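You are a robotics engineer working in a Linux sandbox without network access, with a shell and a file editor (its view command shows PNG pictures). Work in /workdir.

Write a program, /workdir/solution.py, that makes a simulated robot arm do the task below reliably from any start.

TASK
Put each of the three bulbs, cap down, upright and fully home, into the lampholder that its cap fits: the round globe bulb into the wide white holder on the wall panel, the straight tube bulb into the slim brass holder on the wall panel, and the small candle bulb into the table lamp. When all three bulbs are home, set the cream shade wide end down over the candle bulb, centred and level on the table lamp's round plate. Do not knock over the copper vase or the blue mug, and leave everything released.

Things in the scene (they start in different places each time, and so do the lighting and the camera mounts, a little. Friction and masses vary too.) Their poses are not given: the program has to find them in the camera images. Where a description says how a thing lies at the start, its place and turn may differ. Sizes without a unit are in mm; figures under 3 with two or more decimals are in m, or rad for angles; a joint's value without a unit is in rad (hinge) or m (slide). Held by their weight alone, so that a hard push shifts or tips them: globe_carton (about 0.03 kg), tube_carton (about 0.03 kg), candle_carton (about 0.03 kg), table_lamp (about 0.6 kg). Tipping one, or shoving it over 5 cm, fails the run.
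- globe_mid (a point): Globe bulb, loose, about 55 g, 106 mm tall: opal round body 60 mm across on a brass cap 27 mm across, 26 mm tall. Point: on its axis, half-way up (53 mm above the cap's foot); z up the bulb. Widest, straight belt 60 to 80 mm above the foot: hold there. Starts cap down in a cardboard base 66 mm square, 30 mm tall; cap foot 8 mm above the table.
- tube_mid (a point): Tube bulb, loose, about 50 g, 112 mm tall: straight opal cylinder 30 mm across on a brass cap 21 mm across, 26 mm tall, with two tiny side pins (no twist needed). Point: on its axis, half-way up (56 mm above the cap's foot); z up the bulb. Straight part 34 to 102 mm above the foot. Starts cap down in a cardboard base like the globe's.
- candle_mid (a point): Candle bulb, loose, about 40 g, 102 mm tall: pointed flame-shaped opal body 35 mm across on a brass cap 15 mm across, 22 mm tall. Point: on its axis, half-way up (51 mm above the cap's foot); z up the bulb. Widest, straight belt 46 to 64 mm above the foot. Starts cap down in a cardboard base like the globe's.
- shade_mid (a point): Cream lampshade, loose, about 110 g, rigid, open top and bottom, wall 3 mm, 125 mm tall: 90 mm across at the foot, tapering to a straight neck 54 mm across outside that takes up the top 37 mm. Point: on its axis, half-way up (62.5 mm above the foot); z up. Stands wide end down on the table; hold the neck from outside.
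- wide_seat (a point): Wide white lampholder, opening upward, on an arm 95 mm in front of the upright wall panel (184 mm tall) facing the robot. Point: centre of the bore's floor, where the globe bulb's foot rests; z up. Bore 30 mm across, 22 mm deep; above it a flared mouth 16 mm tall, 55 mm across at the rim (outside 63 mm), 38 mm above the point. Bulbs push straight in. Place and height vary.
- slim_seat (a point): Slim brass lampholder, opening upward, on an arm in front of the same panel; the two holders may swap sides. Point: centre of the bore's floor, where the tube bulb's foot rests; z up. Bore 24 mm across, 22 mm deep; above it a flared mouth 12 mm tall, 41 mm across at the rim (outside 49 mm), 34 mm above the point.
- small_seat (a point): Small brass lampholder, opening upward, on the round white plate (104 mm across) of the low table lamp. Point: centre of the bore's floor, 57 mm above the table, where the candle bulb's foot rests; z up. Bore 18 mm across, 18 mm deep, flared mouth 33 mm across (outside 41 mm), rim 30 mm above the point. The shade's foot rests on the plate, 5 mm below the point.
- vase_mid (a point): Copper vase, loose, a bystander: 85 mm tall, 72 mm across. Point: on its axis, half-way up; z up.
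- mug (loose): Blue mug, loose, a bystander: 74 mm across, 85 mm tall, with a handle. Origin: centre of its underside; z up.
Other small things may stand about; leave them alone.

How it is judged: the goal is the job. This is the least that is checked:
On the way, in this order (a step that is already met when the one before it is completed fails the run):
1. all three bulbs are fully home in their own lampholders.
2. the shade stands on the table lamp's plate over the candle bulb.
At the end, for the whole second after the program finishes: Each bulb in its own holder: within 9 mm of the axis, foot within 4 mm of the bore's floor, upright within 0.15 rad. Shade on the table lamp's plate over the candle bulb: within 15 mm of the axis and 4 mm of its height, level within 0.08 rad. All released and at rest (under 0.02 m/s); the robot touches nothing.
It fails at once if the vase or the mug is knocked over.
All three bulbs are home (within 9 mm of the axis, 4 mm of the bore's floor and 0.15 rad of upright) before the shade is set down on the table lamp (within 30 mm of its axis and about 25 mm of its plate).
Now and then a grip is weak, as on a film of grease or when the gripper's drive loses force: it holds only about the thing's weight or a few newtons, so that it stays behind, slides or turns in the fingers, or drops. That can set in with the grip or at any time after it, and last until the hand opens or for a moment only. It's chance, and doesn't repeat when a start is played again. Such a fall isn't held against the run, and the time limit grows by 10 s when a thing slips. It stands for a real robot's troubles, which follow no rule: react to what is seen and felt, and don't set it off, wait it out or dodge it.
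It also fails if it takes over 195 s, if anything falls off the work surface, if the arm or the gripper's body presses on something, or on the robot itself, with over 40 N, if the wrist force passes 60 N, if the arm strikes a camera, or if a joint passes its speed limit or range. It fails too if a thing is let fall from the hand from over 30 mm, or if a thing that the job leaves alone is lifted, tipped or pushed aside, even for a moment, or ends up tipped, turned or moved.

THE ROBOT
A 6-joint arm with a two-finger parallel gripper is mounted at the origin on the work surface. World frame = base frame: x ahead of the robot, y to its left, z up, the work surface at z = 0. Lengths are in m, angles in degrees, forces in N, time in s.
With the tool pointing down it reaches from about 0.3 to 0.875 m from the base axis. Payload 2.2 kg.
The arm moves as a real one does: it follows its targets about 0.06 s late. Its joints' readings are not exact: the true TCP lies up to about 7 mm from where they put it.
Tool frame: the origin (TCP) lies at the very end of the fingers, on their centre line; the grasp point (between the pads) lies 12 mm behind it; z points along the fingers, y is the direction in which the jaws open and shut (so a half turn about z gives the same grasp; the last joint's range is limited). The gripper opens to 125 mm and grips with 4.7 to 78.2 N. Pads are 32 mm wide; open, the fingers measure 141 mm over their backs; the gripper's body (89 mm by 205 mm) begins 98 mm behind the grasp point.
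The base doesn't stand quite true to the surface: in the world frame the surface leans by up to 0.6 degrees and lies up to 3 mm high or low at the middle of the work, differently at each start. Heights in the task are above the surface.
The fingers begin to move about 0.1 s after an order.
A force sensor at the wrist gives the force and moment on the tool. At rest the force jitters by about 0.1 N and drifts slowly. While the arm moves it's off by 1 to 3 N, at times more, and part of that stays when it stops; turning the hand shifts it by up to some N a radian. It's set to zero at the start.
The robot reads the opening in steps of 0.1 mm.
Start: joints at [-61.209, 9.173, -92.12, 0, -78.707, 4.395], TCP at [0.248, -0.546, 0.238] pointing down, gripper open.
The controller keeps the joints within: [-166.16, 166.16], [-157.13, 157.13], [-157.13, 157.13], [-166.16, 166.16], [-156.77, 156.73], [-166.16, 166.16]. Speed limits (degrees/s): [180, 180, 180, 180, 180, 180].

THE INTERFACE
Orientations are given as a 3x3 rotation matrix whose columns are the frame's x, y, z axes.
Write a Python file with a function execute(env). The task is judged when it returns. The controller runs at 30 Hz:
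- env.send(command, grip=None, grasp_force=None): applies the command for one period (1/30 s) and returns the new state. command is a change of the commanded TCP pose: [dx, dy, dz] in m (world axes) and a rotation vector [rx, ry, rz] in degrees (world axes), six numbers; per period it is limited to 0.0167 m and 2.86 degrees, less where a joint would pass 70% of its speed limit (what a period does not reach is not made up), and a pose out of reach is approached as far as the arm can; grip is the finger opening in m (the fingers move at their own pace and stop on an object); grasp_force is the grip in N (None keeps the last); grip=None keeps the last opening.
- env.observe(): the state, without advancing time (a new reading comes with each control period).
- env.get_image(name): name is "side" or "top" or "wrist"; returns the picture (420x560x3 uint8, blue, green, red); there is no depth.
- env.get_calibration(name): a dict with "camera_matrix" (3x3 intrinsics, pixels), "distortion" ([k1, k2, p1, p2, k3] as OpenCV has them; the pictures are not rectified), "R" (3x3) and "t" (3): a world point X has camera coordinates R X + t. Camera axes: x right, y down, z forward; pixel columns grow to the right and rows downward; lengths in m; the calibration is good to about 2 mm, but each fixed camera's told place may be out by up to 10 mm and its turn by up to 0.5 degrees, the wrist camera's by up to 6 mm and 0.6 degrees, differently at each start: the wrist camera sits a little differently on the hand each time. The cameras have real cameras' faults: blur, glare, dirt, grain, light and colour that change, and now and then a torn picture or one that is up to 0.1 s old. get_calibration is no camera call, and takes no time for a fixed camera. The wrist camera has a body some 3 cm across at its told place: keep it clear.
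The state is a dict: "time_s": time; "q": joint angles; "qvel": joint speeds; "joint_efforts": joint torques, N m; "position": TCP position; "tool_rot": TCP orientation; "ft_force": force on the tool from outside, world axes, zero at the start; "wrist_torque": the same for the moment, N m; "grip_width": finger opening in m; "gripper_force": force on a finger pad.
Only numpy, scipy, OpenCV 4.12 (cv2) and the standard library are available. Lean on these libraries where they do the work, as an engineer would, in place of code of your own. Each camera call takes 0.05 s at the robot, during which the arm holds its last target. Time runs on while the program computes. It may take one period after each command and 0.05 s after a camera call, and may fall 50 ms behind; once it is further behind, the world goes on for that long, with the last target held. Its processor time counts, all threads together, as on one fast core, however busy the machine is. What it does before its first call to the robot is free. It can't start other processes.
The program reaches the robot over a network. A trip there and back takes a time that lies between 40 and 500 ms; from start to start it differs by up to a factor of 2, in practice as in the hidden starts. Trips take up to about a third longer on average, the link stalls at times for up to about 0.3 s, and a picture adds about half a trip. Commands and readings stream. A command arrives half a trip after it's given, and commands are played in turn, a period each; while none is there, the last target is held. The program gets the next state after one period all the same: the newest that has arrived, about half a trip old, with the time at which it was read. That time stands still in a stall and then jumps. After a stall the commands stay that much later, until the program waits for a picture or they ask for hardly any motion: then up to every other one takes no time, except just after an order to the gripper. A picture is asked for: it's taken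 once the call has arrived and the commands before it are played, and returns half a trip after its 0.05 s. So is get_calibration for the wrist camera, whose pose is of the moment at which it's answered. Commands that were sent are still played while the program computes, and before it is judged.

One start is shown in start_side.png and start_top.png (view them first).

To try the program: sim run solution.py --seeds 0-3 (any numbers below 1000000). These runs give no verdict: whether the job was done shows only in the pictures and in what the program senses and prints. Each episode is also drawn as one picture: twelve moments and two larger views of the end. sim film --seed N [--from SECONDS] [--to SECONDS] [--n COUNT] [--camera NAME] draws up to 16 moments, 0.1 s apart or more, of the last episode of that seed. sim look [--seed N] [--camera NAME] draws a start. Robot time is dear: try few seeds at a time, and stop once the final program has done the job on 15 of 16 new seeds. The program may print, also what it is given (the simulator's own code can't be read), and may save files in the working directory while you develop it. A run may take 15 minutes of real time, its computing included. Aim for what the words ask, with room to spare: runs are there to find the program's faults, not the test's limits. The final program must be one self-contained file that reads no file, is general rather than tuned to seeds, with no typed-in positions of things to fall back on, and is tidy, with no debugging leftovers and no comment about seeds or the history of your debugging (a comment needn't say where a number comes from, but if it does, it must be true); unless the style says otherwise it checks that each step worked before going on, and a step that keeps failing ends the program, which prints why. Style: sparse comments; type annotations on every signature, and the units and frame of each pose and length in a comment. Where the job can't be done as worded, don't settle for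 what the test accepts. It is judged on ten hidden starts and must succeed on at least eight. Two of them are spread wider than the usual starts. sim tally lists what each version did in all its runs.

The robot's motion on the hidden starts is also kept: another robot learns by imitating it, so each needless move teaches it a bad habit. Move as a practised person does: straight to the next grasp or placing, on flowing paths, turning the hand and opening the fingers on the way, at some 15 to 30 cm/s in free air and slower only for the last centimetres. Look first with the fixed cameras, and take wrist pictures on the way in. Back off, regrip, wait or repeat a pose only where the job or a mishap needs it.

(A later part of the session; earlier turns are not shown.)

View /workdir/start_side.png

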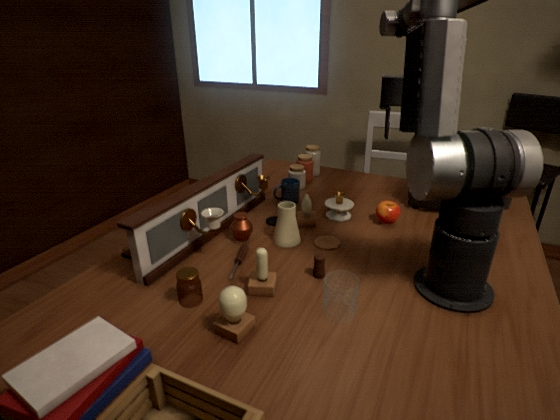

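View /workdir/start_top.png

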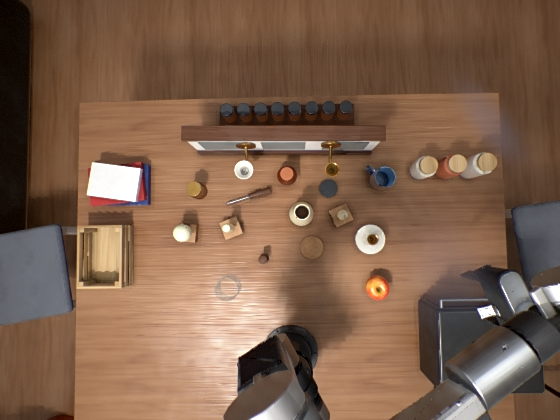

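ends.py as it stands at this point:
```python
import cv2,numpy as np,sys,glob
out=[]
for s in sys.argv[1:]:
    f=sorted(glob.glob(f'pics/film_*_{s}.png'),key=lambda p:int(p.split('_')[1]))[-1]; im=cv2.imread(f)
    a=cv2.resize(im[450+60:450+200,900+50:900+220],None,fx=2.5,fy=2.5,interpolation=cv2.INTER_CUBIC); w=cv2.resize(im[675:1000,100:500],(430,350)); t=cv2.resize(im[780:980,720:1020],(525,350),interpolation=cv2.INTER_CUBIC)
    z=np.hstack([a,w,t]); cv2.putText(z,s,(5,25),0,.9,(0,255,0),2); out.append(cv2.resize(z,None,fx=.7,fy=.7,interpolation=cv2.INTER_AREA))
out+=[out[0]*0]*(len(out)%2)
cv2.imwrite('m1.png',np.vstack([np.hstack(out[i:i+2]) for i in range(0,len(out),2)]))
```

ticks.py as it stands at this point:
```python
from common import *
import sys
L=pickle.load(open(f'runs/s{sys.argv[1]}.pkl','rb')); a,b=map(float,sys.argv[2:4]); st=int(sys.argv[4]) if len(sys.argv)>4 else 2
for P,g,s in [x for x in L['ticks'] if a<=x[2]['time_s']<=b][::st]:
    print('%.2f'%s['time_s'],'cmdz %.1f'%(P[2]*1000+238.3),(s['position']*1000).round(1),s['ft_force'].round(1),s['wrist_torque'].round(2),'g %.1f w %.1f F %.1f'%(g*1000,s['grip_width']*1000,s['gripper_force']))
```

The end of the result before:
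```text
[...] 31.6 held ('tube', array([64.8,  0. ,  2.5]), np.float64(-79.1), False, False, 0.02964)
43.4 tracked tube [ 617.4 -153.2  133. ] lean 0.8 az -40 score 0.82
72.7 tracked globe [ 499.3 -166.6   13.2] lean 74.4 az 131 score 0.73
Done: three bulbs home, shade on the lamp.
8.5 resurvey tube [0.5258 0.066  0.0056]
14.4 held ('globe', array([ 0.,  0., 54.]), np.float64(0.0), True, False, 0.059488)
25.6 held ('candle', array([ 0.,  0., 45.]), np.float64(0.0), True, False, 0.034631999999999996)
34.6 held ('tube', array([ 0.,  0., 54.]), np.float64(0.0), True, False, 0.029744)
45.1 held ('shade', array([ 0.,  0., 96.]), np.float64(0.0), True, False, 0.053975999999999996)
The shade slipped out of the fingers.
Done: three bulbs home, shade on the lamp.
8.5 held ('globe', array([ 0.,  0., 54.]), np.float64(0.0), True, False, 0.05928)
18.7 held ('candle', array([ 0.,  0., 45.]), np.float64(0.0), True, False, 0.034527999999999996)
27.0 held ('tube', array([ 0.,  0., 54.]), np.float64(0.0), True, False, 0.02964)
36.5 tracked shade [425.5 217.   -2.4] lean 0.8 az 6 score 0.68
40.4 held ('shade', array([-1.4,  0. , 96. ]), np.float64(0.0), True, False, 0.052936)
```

```bash
cd /workdir && cp solution.py final_a.py && sim run solution.py --seeds 100-107 | tee fin1.log; python3 ends.py 100 101 102 103 104 105 106 107; sim tally | tail -2
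```

View /workdir/m1.png

```text
seed 100: ran (45.11 s, 2.27 s of it while the program computed)
  peaks (forces smoothed over 0.04 s; joint_speed as a share of its limit): {'wrist_N': 21.65, 'joint_speed': 0.22}
  printed:
    Done: three bulbs home, shade on the lamp.
seed 101: ran (44.53 s, 2.6 s of it while the program computed)
  peaks (forces smoothed over 0.04 s; joint_speed as a share of its limit): {'wrist_N': 21.74, 'joint_speed': 0.31}
  printed:
    Done: three bulbs home, shade on the lamp.
seed 102: ran (45.5 s, 3.04 s of it while the program computed)
  peaks (forces smoothed over 0.04 s; joint_speed as a share of its limit): {'wrist_N': 20.27, 'joint_speed': 0.22}
  printed:
    Done: three bulbs home, shade on the lamp.
seed 103: ran (44.71 s, 2.55 s of it while the program computed)
  peaks (forces smoothed over 0.04 s; joint_speed as a share of its limit): {'wrist_N': 22.35, 'joint_speed': 0.3}
  printed:
    Done: three bulbs home, shade on the lamp.
seed 104: ran (39.54 s, 1.57 s of it while the program computed)
  peaks (forces smoothed over 0.04 s; joint_speed as a share of its limit): {'wrist_N': 22.25, 'joint_speed': 0.27}
  printed:
    Done: three bulbs home, shade on the lamp.
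seed 105: ran (52.28 s, 1.96 s of it while the program computed)
  peaks (forces smoothed over 0.04 s; joint_speed as a share of its limit): {'wrist_N': 20.44, 'joint_speed': 0.29}
  printed:
    The candle slipped out of the fingers.
    The candle slipped out of the fingers.
    Done: three bulbs home, shade on the lamp.
seed 106: ran (43.35 s, 2.53 s of it while the program computed)
  peaks (forces smoothed over 0.04 s; joint_speed as a share of its limit): {'wrist_N': 21.01, 'joint_speed': 0.2}
  printed:
    Done: three bulbs home, shade on the lamp.
seed 107: ran (41.09 s, 1.91 s of it while the program computed)
  peaks (forces smoothed over 0.04 s; joint_speed as a share of its limit): {'wrist_N': 19.88, 'joint_speed': 0.29}
  printed:
    Done: three bulbs home, shade on the lamp.
seed 100 drawn, picture: /workdir/pics/film_73_100.png
seed 101 drawn, picture: /workdir/pics/film_73_101.png
seed 102 drawn, picture: /workdir/pics/film_73_102.png
seed 103 drawn, picture: /workdir/pics/film_73_103.png
seed 104 drawn, picture: /workdir/pics/film_73_104.png
seed 105 drawn, picture: /workdir/pics/film_73_105.png
seed 106 drawn, picture: /workdir/pics/film_73_106.png
seed 107 drawn, picture: /workdir/pics/film_73_107.png
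8 run
version 16, dev.py: 1 runs, on seeds 49; peak wrist force 45 N, highest fall 143 mm, largest shift of a thing to be left alone 46 mm
version 17, solution.py as it stands: 8 runs, on seeds 100-107; peak wrist force 22 N, highest fall 0 mm, largest shift of a thing to be left alone 3 mm
```

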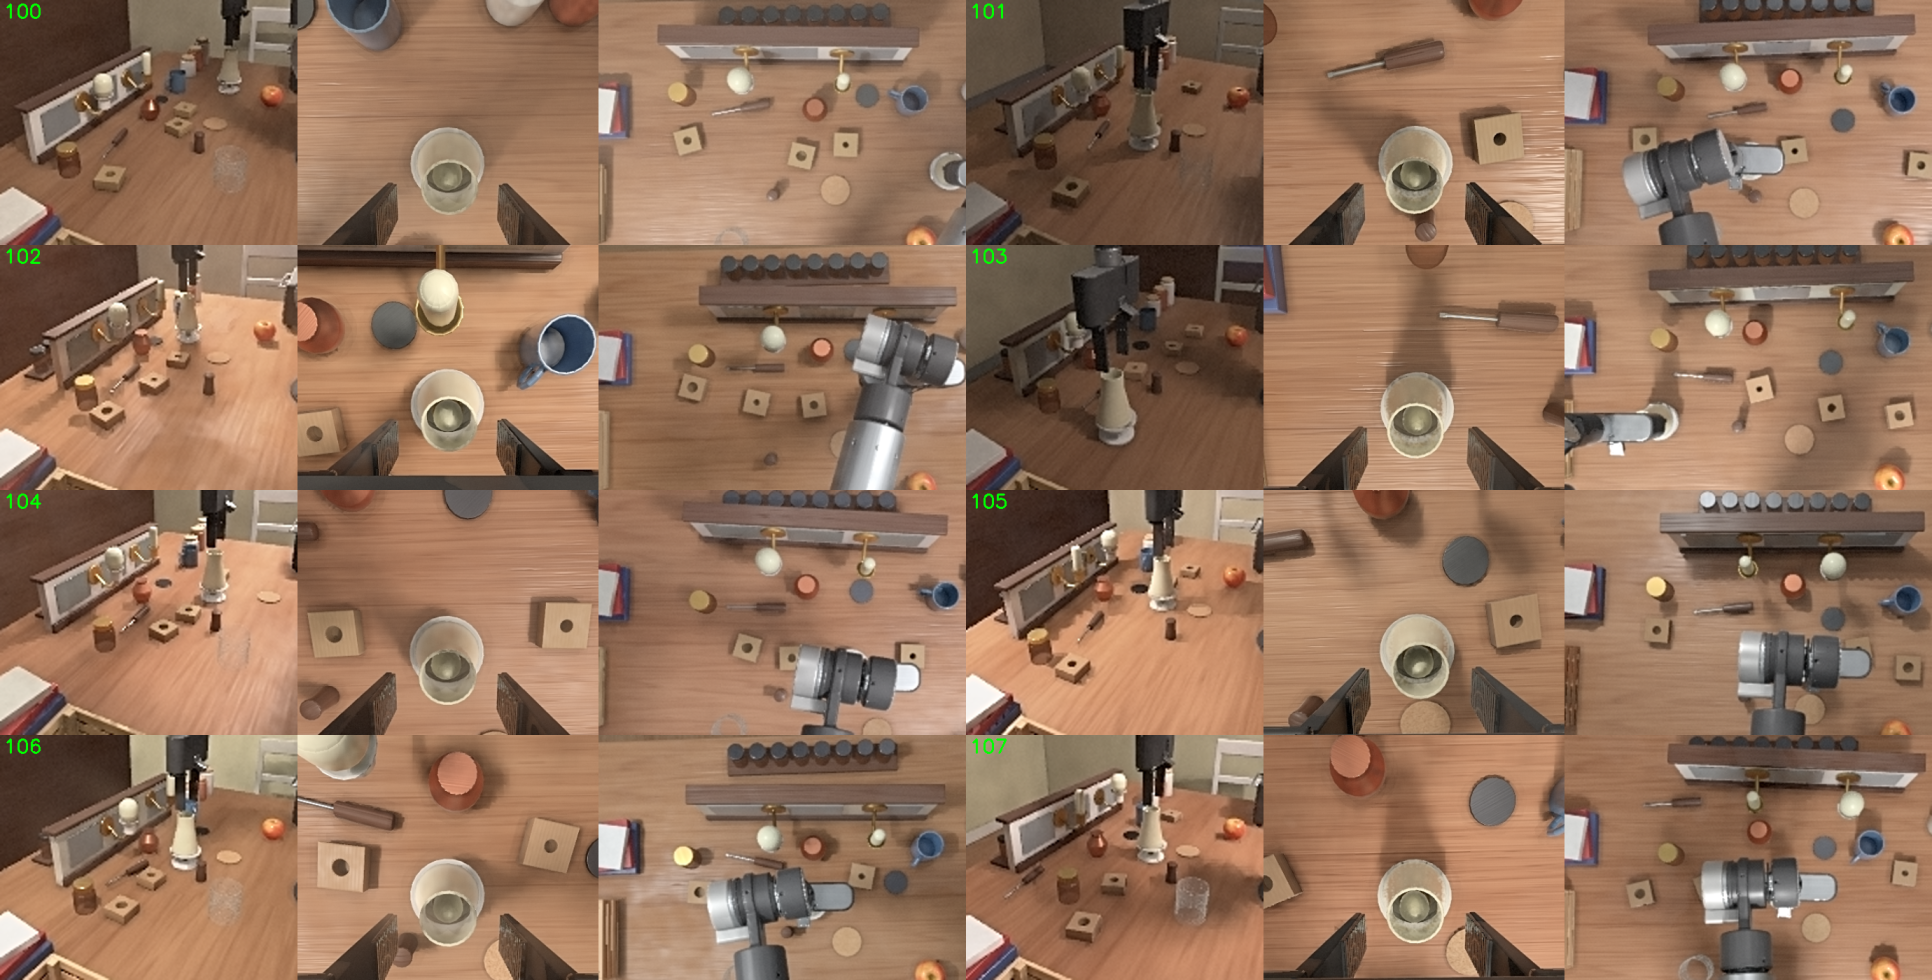

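```bash
cd /workdir && python3 ticks.py 36 6.2 15.5 3; sim film --seed 105 --from 4 --to 19 --n 16 --camera wrist
```

```text
6.20 cmdz 55.6 [487.2 -15.9  80.3] [ 0.2 -0.4 -0. ] [-0.01  0.01  0.  ] g 33.5 w 63.0 F 0.0
6.33 cmdz 55.6 [486.2 -16.   62. ] [ 0.2  0.7 -1.3] [ 0.   -0.01  0.01] g 15.8 w 63.0 F 0.0
6.42 cmdz 55.6 [485.5 -16.   55.3] [-0.6  0.  -1.3] [0.   0.04 0.01] g 15.8 w 63.0 F 0.0
6.53 cmdz 55.8 [487.3 -15.9  55.5] [0.4 0.2 0.7] [ 0.   -0.03 -0.  ] g 15.8 w 63.0 F 0.0
6.62 cmdz 59.0 [486.8 -16.   55.2] [-0.7 -0.1 -0.5] [-0.01  0.08 -0.01] g 15.8 w 57.3 F 0.0
6.73 cmdz 69.6 [487.5 -15.9  55.8] [0.3 0.1 0.2] [ 0.02 -0.01  0.01] g 15.8 w 38.6 F 0.0
6.80 cmdz 88.3 [487.3 -15.9  55.7] [-0.2  0.1  0.4] [-0.    0.03 -0.  ] g 15.8 w 34.6 F 10.0
6.92 cmdz 114.0 [487.4 -15.9  55.7] [ 0.2  0.1 -0. ] [-0.02 -0.02 -0.01] g 15.8 w 34.6 F 10.0
7.03 cmdz 141.3 [487.2 -15.8  56. ] [ 0.4  0.3 -1.1] [-0.01 -0.05 -0.  ] g 15.8 w 34.6 F 2.0
7.11 cmdz 163.6 [485.5 -16.   59.4] [-0.6 -0.1 -2. ] [0.01 0.05 0.  ] g 15.8 w 34.6 F 1.8
7.21 cmdz 178.7 [485.5 -16.1  72.3] [-0.3  0.4 -1.2] [0.01 0.01 0.01] g 15.8 w 32.0 F 1.9
7.33 cmdz 185.2 [486.6 -16.1  98.1] [ 0.2  0.1 -1.9] [-0.    0.    0.01] g 15.8 w 18.8 F 0.0
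7.42 cmdz 186.7 [487.1 -16.  126. ] [ 0.5  0.1 -0.1] [-0.01  0.   -0.  ] g 15.8 w 16.1 F 0.0
7.52 cmdz 186.7 [488.5 -15.9 151.4] [0.6 0.2 0.5] [0.03 0.01 0.01] g 15.8 w 15.8 F 0.0
7.63 cmdz 186.7 [488.3 -22.5 174.9] [-0.1  2.7  1.3] [ 0.17 -0.04  0.  ] g 15.8 w 15.7 F 0.0
7.72 cmdz 185.5 [486.1 -37.8 185.2] [-0.5 -0.7  1.7] [-0.08  0.01  0.  ] g 15.9 w 15.7 F 0.0
7.82 cmdz 179.5 [483.4 -49.8 188.1] [-0.3 -1.2  0.9] [-0.18  0.03  0.  ] g 19.9 w 15.7 F 0.0
7.93 cmdz 167.7 [482.1 -52.2 187.4] [-0.4  0.7 -0.8] [0.05 0.06 0.02] g 38.0 w 15.7 F 0.0
8.03 cmdz 155.5 [482.3 -52.3 187.3] [-0.1 -0.8 -0. ] [-0.09  0.02 -0.02] g 57.6 w 15.7 F 0.0
8.10 cmdz 148.8 [482.4 -50.6 186.1] [-0.5 -0.5  0.5] [-0.06  0.09  0.01] g 62.8 w 15.8 F 0.0
8.22 cmdz 147.3 [485.6 -43.  178.2] [ 0.3 -0.6  0.9] [-0.07  0.    0.  ] g 63.0 w 18.1 F 0.0
8.32 cmdz 147.2 [486.2 -30.4 162.3] [ 0.2  0.1 -0.5] [ 0.04 -0.02  0.02] g 63.0 w 30.7 F 0.0
8.99 cmdz 146.6 [488.3 -17.5 147.2] [ 0.1  0.2 -0.3] [ 0.   -0.01  0.02] g 63.0 w 63.0 F 0.0
9.11 cmdz 141.2 [488.2 -17.7 147.2] [-0.1  0.2 -0.2] [ 0.01 -0.   -0.01] g 63.0 w 63.0 F 0.0
9.20 cmdz 128.4 [488.2 -17.8 147.2] [-0.1  0.1 -0.2] [ 0.02 -0.01 -0.01] g 63.0 w 63.0 F 0.0
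9.32 cmdz 112.4 [489.  -17.8 147.2] [-0.5  0.2 -0.1] [-0.    0.03  0.  ] g 63.0 w 63.0 F 0.0
9.42 cmdz 96.4 [491.3 -17.8 143.8] [0.8 0.2 2.1] [ 0.02 -0.1  -0.  ] g 63.0 w 63.0 F 0.0
9.50 cmdz 80.4 [489.4 -17.6 133.1] [-0.4  0.3  0.7] [-0.    0.04  0.  ] g 63.0 w 63.0 F 0.0
9.62 cmdz 65.8 [486.7 -16.9 112.4] [-0.   0.1 -0.6] [-0.    0.06 -0.  ] g 63.0 w 63.0 F 0.0
9.70 cmdz 57.6 [486.5 -16.9  98.7] [ 0.4 -0.3 -0.1] [ 0.01  0.01 -0.01] g 63.0 w 63.0 F 0.0
9.82 cmdz 55.9 [486.1 -16.9  80.4] [ 1.4  0.5 -1.8] [ 0.03 -0.15  0.01] g 63.0 w 63.0 F 0.0
9.89 cmdz 55.8 [486.2 -16.9  72.4] [-0.6 -0.   0.6] [ 0.01  0.1  -0.01] g 51.2 w 63.0 F 0.0
10.00 cmdz 55.8 [485.8 -16.7  60. ] [-1.3 -0.2 -2. ] [-0.01  0.15 -0.03] g 33.5 w 63.0 F 0.0
10.11 cmdz 55.8 [486.2 -16.4  55.5] [ 0.3 -0.  -0.9] [ 0.01 -0.02  0.01] g 15.8 w 63.0 F 0.0
10.21 cmdz 55.8 [487.1 -16.2  55.9] [0.3 0.1 0.3] [ 0.01 -0.01 -0.  ] g 15.8 w 62.6 F 0.0
10.31 cmdz 56.0 [486.6 -16.2  55.6] [-0.5  0.1 -0.4] [-0.    0.06 -0.  ] g 15.8 w 51.5 F 0.0
10.41 cmdz 59.2 [487.2 -16.1  56. ] [0.2 0.1 0.1] [ 0.   -0.   -0.01] g 15.8 w 35.5 F 0.0
10.49 cmdz 69.8 [487.1 -16.1  56. ] [ 0.2  0.1 -0.2] [-0.02 -0.01  0.01] g 15.8 w 34.5 F 10.0
10.57 cmdz 88.5 [487.1 -16.1  56. ] [ 0.   0.1 -0.2] [-0.01 -0.02 -0.  ] g 15.8 w 34.5 F 10.0
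10.72 cmdz 114.2 [486.5 -16.2  57.1] [ 0.5  0.3 -1.2] [ 0.02 -0.05 -0.01] g 15.8 w 34.6 F 3.7
10.81 cmdz 141.6 [484.  -16.3  63.3] [-0.5  0.6 -2.5] [0.01 0.07 0.  ] g 15.8 w 34.5 F 3.6
10.91 cmdz 162.9 [485.4 -16.2  80.5] [ 0.3  0.3 -0.1] [ 0.01 -0.03  0.  ] g 15.8 w 27.1 F 3.6
11.00 cmdz 170.3 [485.9 -16.1 102.4] [-1.3 -0.7 -1.8] [0.02 0.03 0.  ] g 15.8 w 17.8 F 0.0
11.11 cmdz 170.3 [486.7 -16.1 133.1] [-0.1  0.1  0.2] [ 0.02 -0.   -0.01] g 15.8 w 15.9 F 0.0
11.21 cmdz 170.3 [488.2 -16.1 159.3] [-1.2  1.5  2.3] [ 0.06  0.04 -0.  ] g 15.8 w 15.8 F 0.0
11.28 cmdz 169.7 [489.4 -18.1 170.5] [0.9 0.4 3.2] [ 0.03 -0.04  0.  ] g 15.9 w 15.8 F 0.0
11.41 cmdz 164.4 [486.5 -21.1 171.6] [-0.9  0.3 -1. ] [0.01 0.08 0.  ] g 24.1 w 15.7 F 0.0
11.51 cmdz 154.4 [486.5 -21.3 171. ] [0.5 0.  0.1] [-0.   -0.03 -0.  ] g 54.2 w 15.7 F 0.0
11.61 cmdz 148.9 [486.  -21.4 170.1] [0.4 0.4 0.2] [ 0.01  0.01 -0.  ] g 62.9 w 15.7 F 0.0
11.71 cmdz 148.3 [487.5 -21.3 165.8] [ 1.  -0.   1.5] [-0.03 -0.03  0.01] g 63.0 w 17.2 F 0.0
11.81 cmdz 148.3 [486.5 -20.  155.2] [-0.7  0.7 -0.7] [ 0.    0.09 -0.01] g 63.0 w 30.6 F 0.0
12.63 cmdz 146.7 [488.  -17.8 148.3] [-0.1  0.  -0. ] [-0.    0.01  0.02] g 63.0 w 63.0 F 0.0
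12.74 cmdz 138.8 [488.1 -17.8 148.4] [-0.   0.2 -0. ] [ 0.01  0.02 -0.  ] g 63.0 w 63.0 F 0.0
12.82 cmdz 124.2 [488.2 -17.8 148.5] [-0.1  0.1 -0.1] [-0.    0.01  0.  ] g 63.0 w 63.0 F 0.0
12.93 cmdz 108.2 [488.9 -17.7 148.4] [-0.6  0.2  0. ] [-0.02  0.09 -0.  ] g 63.0 w 63.0 F 0.0
13.04 cmdz 92.2 [491.8 -16.7 142.7] [1.1 0.5 1.9] [ 0.01 -0.08 -0.01] g 63.0 w 63.0 F 0.0
13.12 cmdz 76.3 [489.4 -15.7 129. ] [-0.7  0.6 -0.1] [ 0.02  0.03 -0.01] g 63.0 w 63.0 F 0.0
13.23 cmdz 63.1 [486.9 -15.3 109.4] [-0.1 -0.2 -0.5] [ 0.01  0.06 -0.02] g 63.0 w 63.0 F 0.0
13.30 cmdz 57.2 [487.2 -15.4  98.7] [ 0.4 -0.1 -0.3] [-0.    0.   -0.01] g 63.0 w 63.0 F 0.0
13.42 cmdz 56.4 [487.3 -15.4  80.1] [ 0.4 -0.5 -0. ] [-0.01  0.    0.  ] g 63.0 w 63.0 F 0.0
13.54 cmdz 56.4 [486.2 -15.4  63.2] [ 0.2 -0.  -0.5] [ 0.01  0.03 -0.01] g 45.3 w 63.0 F 0.0
13.61 cmdz 56.4 [486.2 -15.5  57.8] [-0.1 -0.2 -1.7] [-0.01  0.01 -0.01] g 27.6 w 63.0 F 0.0
13.73 cmdz 56.4 [486.9 -15.3  56.2] [0. 0. 0.] [0.   0.   0.02] g 15.8 w 63.0 F 0.0
13.83 cmdz 56.4 [486.9 -15.3  56.3] [-0.6 -0.  -0.3] [0.01 0.07 0.02] g 15.8 w 59.6 F 0.0
13.94 cmdz 57.0 [487.5 -15.3  56.7] [0.2 0.1 0.1] [-0.   -0.02 -0.  ] g 15.8 w 42.8 F 0.0
14.04 cmdz 62.4 [487.4 -15.2  56.7] [-0.2  0.2 -0.1] [ 0.01 -0.01 -0.01] g 15.8 w 34.5 F 10.0
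14.14 cmdz 75.8 [487.4 -15.3  56.7] [-0.1  0.2 -0.1] [0.03 0.01 0.  ] g 15.8 w 34.5 F 10.0
14.24 cmdz 97.1 [487.3 -15.3  56.8] [ 0.3  0.1 -1.1] [-0.01 -0.02 -0.  ] g 15.8 w 34.5 F 10.0
14.32 cmdz 124.1 [485.8 -15.4  58.6] [-0.2 -0.  -1.8] [-0.02 -0.04 -0.  ] g 15.8 w 34.5 F 10.0
14.44 cmdz 150.4 [484.5 -15.4  69.8] [-0.4 -0.5 -3.2] [-0.02  0.02  0.  ] g 15.8 w 34.5 F 10.0
14.53 cmdz 170.5 [485.2 -15.2  86. ] [ 0.3  0.3 -1.9] [ 0.03 -0.03  0.01] g 15.8 w 34.5 F 10.0
14.62 cmdz 183.5 [485.7 -15.2 109.5] [ 0.1  0.3 -1.6] [0.01 0.02 0.  ] g 15.8 w 34.5 F 10.0
14.71 cmdz 191.0 [487.7 -15.  134.5] [ 1.4  0.9 -0.3] [ 0.04 -0.14 -0.  ] g 15.8 w 34.5 F 10.0
14.83 cmdz 192.2 [487.8 -15.8 164.8] [1.  2.2 0.5] [ 0.25 -0.06 -0.01] g 15.8 w 34.5 F 10.0
14.95 cmdz 192.2 [486.2 -29.6 183.2] [0.5 2.8 0.2] [ 0.23 -0.01 -0.01] g 15.8 w 34.5 F 10.0
15.04 cmdz 192.2 [482.5 -51.2 190.9] [ 0.4  0.7 -0.5] [0.08 0.04 0.  ] g 15.8 w 34.5 F 10.0
15.13 cmdz 191.4 [479.  -77.  194.3] [1.  0.3 0.4] [-0.01 -0.02 -0.01] g 15.8 w 34.5 F 10.0
15.22 cmdz 188.7 [ 474.3 -102.9  193.8] [-0.2  0.9 -0.7] [ 0.02  0.07 -0.  ] g 15.8 w 34.5 F 10.0
15.34 cmdz 184.3 [ 469.2 -135.4  193.7] [ 1.  0. -1.] [0.01 0.01 0.01] g 15.8 w 34.5 F 10.0
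15.41 cmdz 179.5 [ 466.3 -153.9  193.6] [ 0.6  0.7 -0.5] [-0.    0.01 -0.01] g 15.8 w 34.5 F 10.0
picture: /workdir/pics/part_1_105.png
```

View /workdir/pics/part_1_105.png

```bash
cd /workdir && sim run solution.py --seeds 108-115 | tee fin2.log; python3 ends.py 108 109 110 111 112 113 114 115; sim tally | tail -1
```

View /workdir/m1.png

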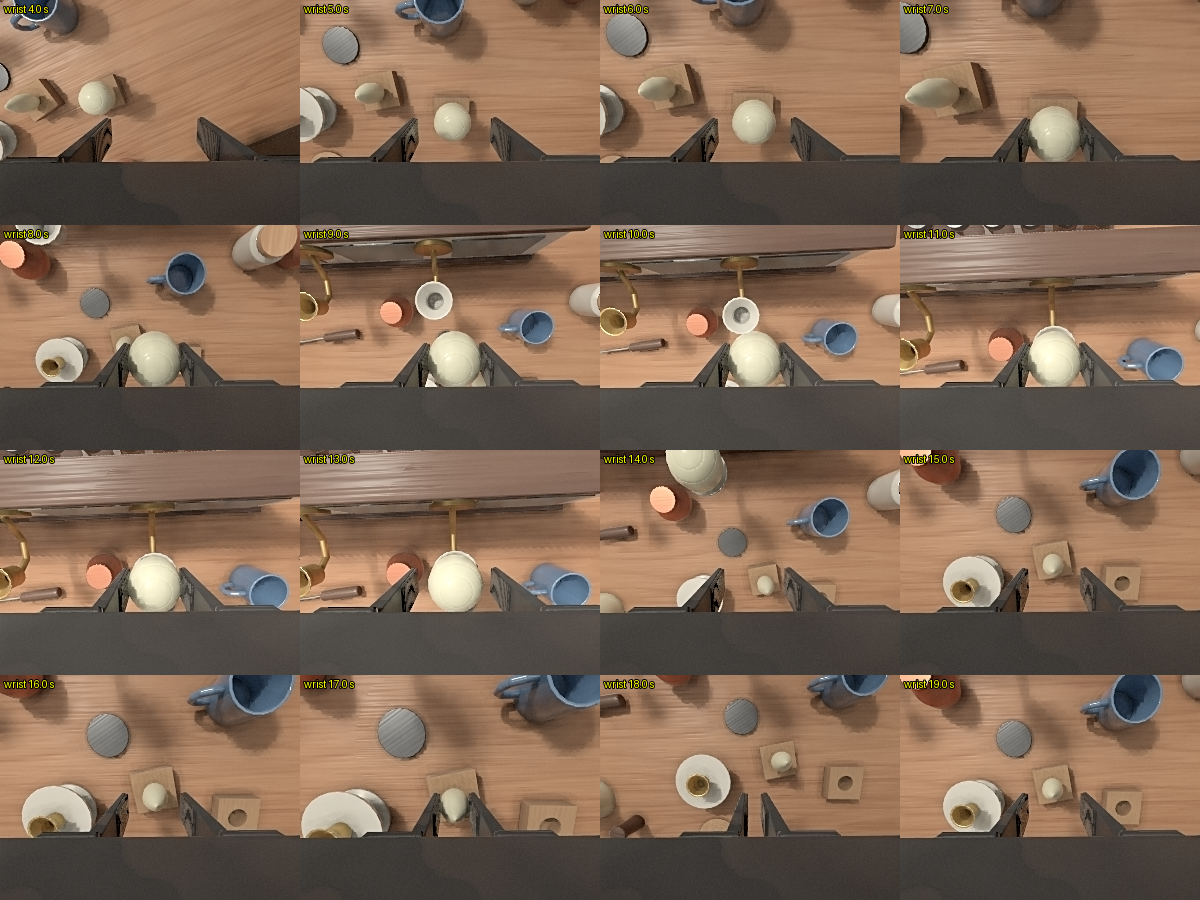

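```text
seed 108: ran (48.12 s, 2.49 s of it while the program computed)
  peaks (forces smoothed over 0.04 s; joint_speed as a share of its limit): {'wrist_N': 21.41, 'joint_speed': 0.23}
  printed:
    The shade slipped out of the fingers.
    Done: three bulbs home, shade on the lamp.
seed 109: ran (46.5 s, 2.83 s of it while the program computed)
  peaks (forces smoothed over 0.04 s; joint_speed as a share of its limit): {'wrist_N': 21.28, 'joint_speed': 0.21}
  printed:
    The shade slipped out of the fingers.
    Done: three bulbs home, shade on the lamp.
seed 110: ran (44.48 s, 2.43 s of it while the program computed)
  peaks (forces smoothed over 0.04 s; joint_speed as a share of its limit): {'wrist_N': 21.79, 'joint_speed': 0.23}
  printed:
    Done: three bulbs home, shade on the lamp.
seed 111: ran (44.79 s, 2.48 s of it while the program computed)
  peaks (forces smoothed over 0.04 s; joint_speed as a share of its limit): {'wrist_N': 19.93, 'joint_speed': 0.29}
  printed:
    Done: three bulbs home, shade on the lamp.
seed 112: ran (43.47 s, 2.31 s of it while the program computed)
  peaks (forces smoothed over 0.04 s; joint_speed as a share of its limit): {'wrist_N': 22.59, 'joint_speed': 0.29}
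  printed:
    Done: three bulbs home, shade on the lamp.
seed 113: ran (40.28 s, 2.35 s of it while the program computed)
  peaks (forces smoothed over 0.04 s; joint_speed as a share of its limit): {'wrist_N': 19.89, 'joint_speed': 0.28}
  printed:
    Done: three bulbs home, shade on the lamp.
seed 114: ran (39.72 s, 2.01 s of it while the program computed)
  peaks (forces smoothed over 0.04 s; joint_speed as a share of its limit): {'wrist_N': 20.58, 'joint_speed': 0.31}
  printed:
    Done: three bulbs home, shade on the lamp.
seed 115: ran (43.13 s, 2.17 s of it while the program computed)
  peaks (forces smoothed over 0.04 s; joint_speed as a share of its limit): {'wrist_N': 20.89, 'joint_speed': 0.3}
  printed:
    Done: three bulbs home, shade on the lamp.
seed 108 drawn, picture: /workdir/pics/film_81_108.png
seed 109 drawn, picture: /workdir/pics/film_81_109.png
seed 110 drawn, picture: /workdir/pics/film_81_110.png
seed 111 drawn, picture: /workdir/pics/film_81_111.png
seed 112 drawn, picture: /workdir/pics/film_81_112.png
seed 113 drawn, picture: /workdir/pics/film_81_113.png
seed 114 drawn, picture: /workdir/pics/film_81_114.png
seed 115 drawn, picture: /workdir/pics/film_81_115.png
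8 run
version 17, solution.py as it stands: 16 runs, on seeds 100-115; peak wrist force 23 N, highest fall 0 mm, largest shift of a thing to be left alone 3 mm
```

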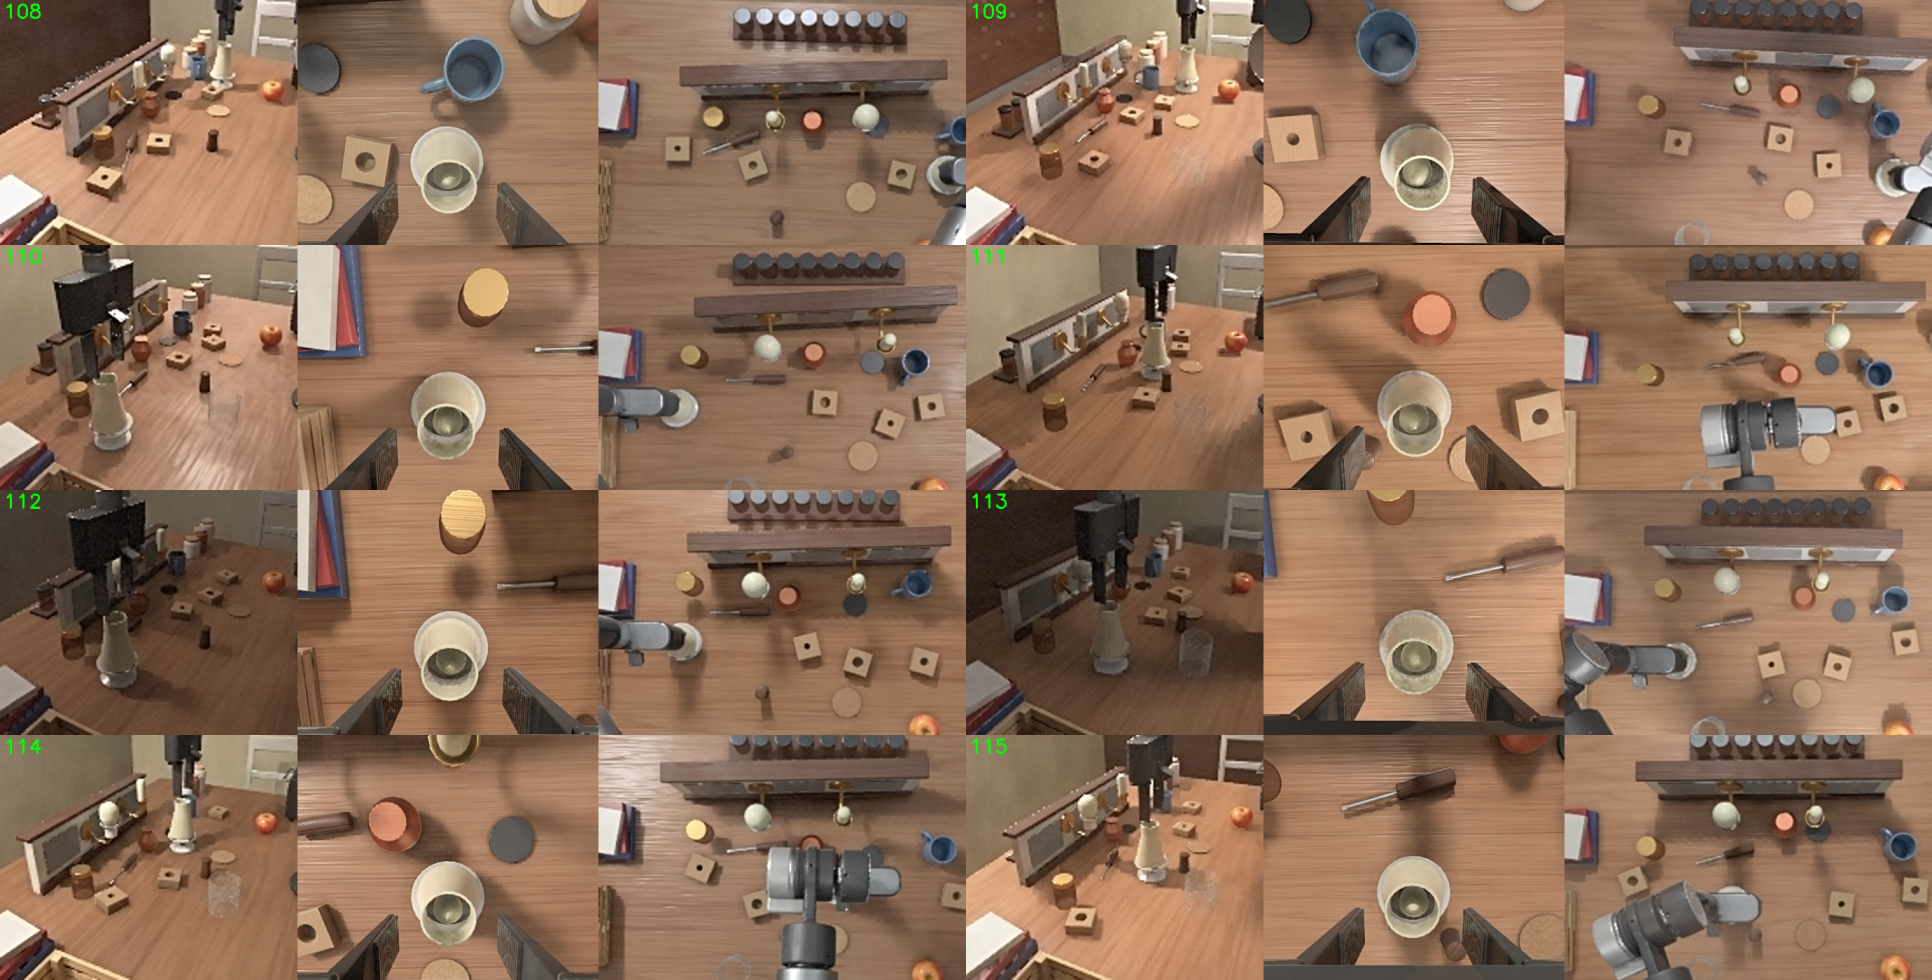

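```bash
cd /workdir && python3 - <<'P'
import cv2,numpy as np
t=[cv2.resize(cv2.imread(f'pics/film_81_{s}.png')[820:980,220:380],None,fx=4,fy=4,interpolation=cv2.INTER_CUBIC) for s in (109,110)]
cv2.imwrite('m2.png',np.hstack(t))
P
cmp solution.py final_a.py && echo unchanged; grep -n -i -E "seed|debug|open\(|pickle|todo|print\(" solution.py; grep -n -E "^(import|from)" solution.py; wc -l solution.py; sim tally | tail -9
```

View /workdir/m2.png

```text
unchanged
1213:                print(f"Something is in the way of the fingers beside the {name}.")
1257:        print(f"The {self.held.name} slipped out of the fingers.")
1377:        print("Done: three bulbs home, shade on the lamp.")
1379:        print(f"Stopped: {failure}.")
8:from __future__ import annotations
10:import copy
11:import itertools
12:from dataclasses import dataclass, replace
13:from typing import Any, Callable
15:import cv2
16:import numpy as np
17:from scipy import ndimage
18:from scipy.linalg import block_diag
19:from scipy.spatial.distance import cdist
20:from scipy.spatial.transform import Rotation
1379 solution.py
version 9, dev.py: 1 runs, on seeds 3; peak wrist force 18 N, highest fall 122 mm, largest shift of a thing to be left alone 112 mm
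version 10, dev.py: 8 runs, on seeds 32-39; peak wrist force 23 N, highest fall 0 mm, largest shift of a thing to be left alone 4 mm
version 11, dev.py: 1 runs, on seeds 40; peak wrist force 47 N, highest fall 112 mm, largest shift of a thing to be left alone 58 mm
version 12, dev.py: 1 runs, on seeds 41; peak wrist force 23 N, highest fall 73 mm, largest shift of a thing to be left alone 6 mm
version 13, dev.py: 1 runs, on seeds 42; peak wrist force 61 N, highest fall 139 mm, largest shift of a thing to be left alone 33 mm
version 14, dev.py: 6 runs, on seeds 43-48; peak wrist force 23 N, highest fall 0 mm, largest shift of a thing to be left alone 4 mm
version 15, dev.py: 1 runs, on seeds 49; peak wrist force 62 N, highest fall 94 mm, largest shift of a thing to be left alone 1 mm
version 16, dev.py: 1 runs, on seeds 49; peak wrist force 45 N, highest fall 143 mm, largest shift of a thing to be left alone 46 mm
version 17, solution.py as it stands: 16 runs, on seeds 100-115; peak wrist force 23 N, highest fall 0 mm, largest shift of a thing to be left alone 3 mm
```

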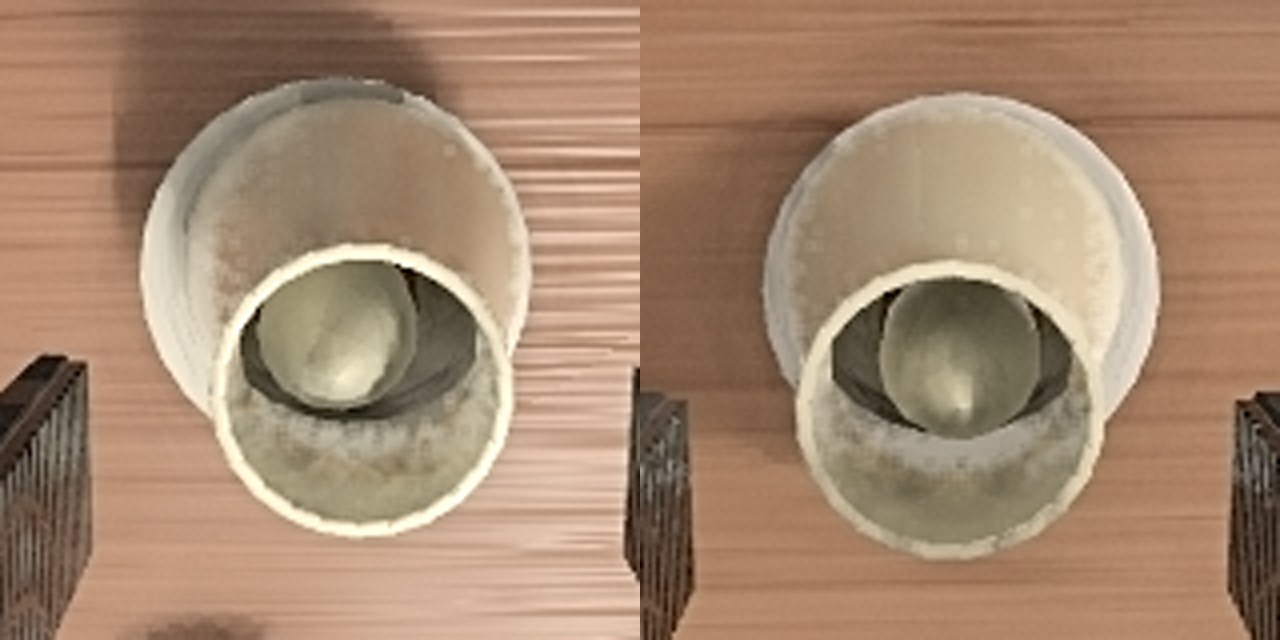

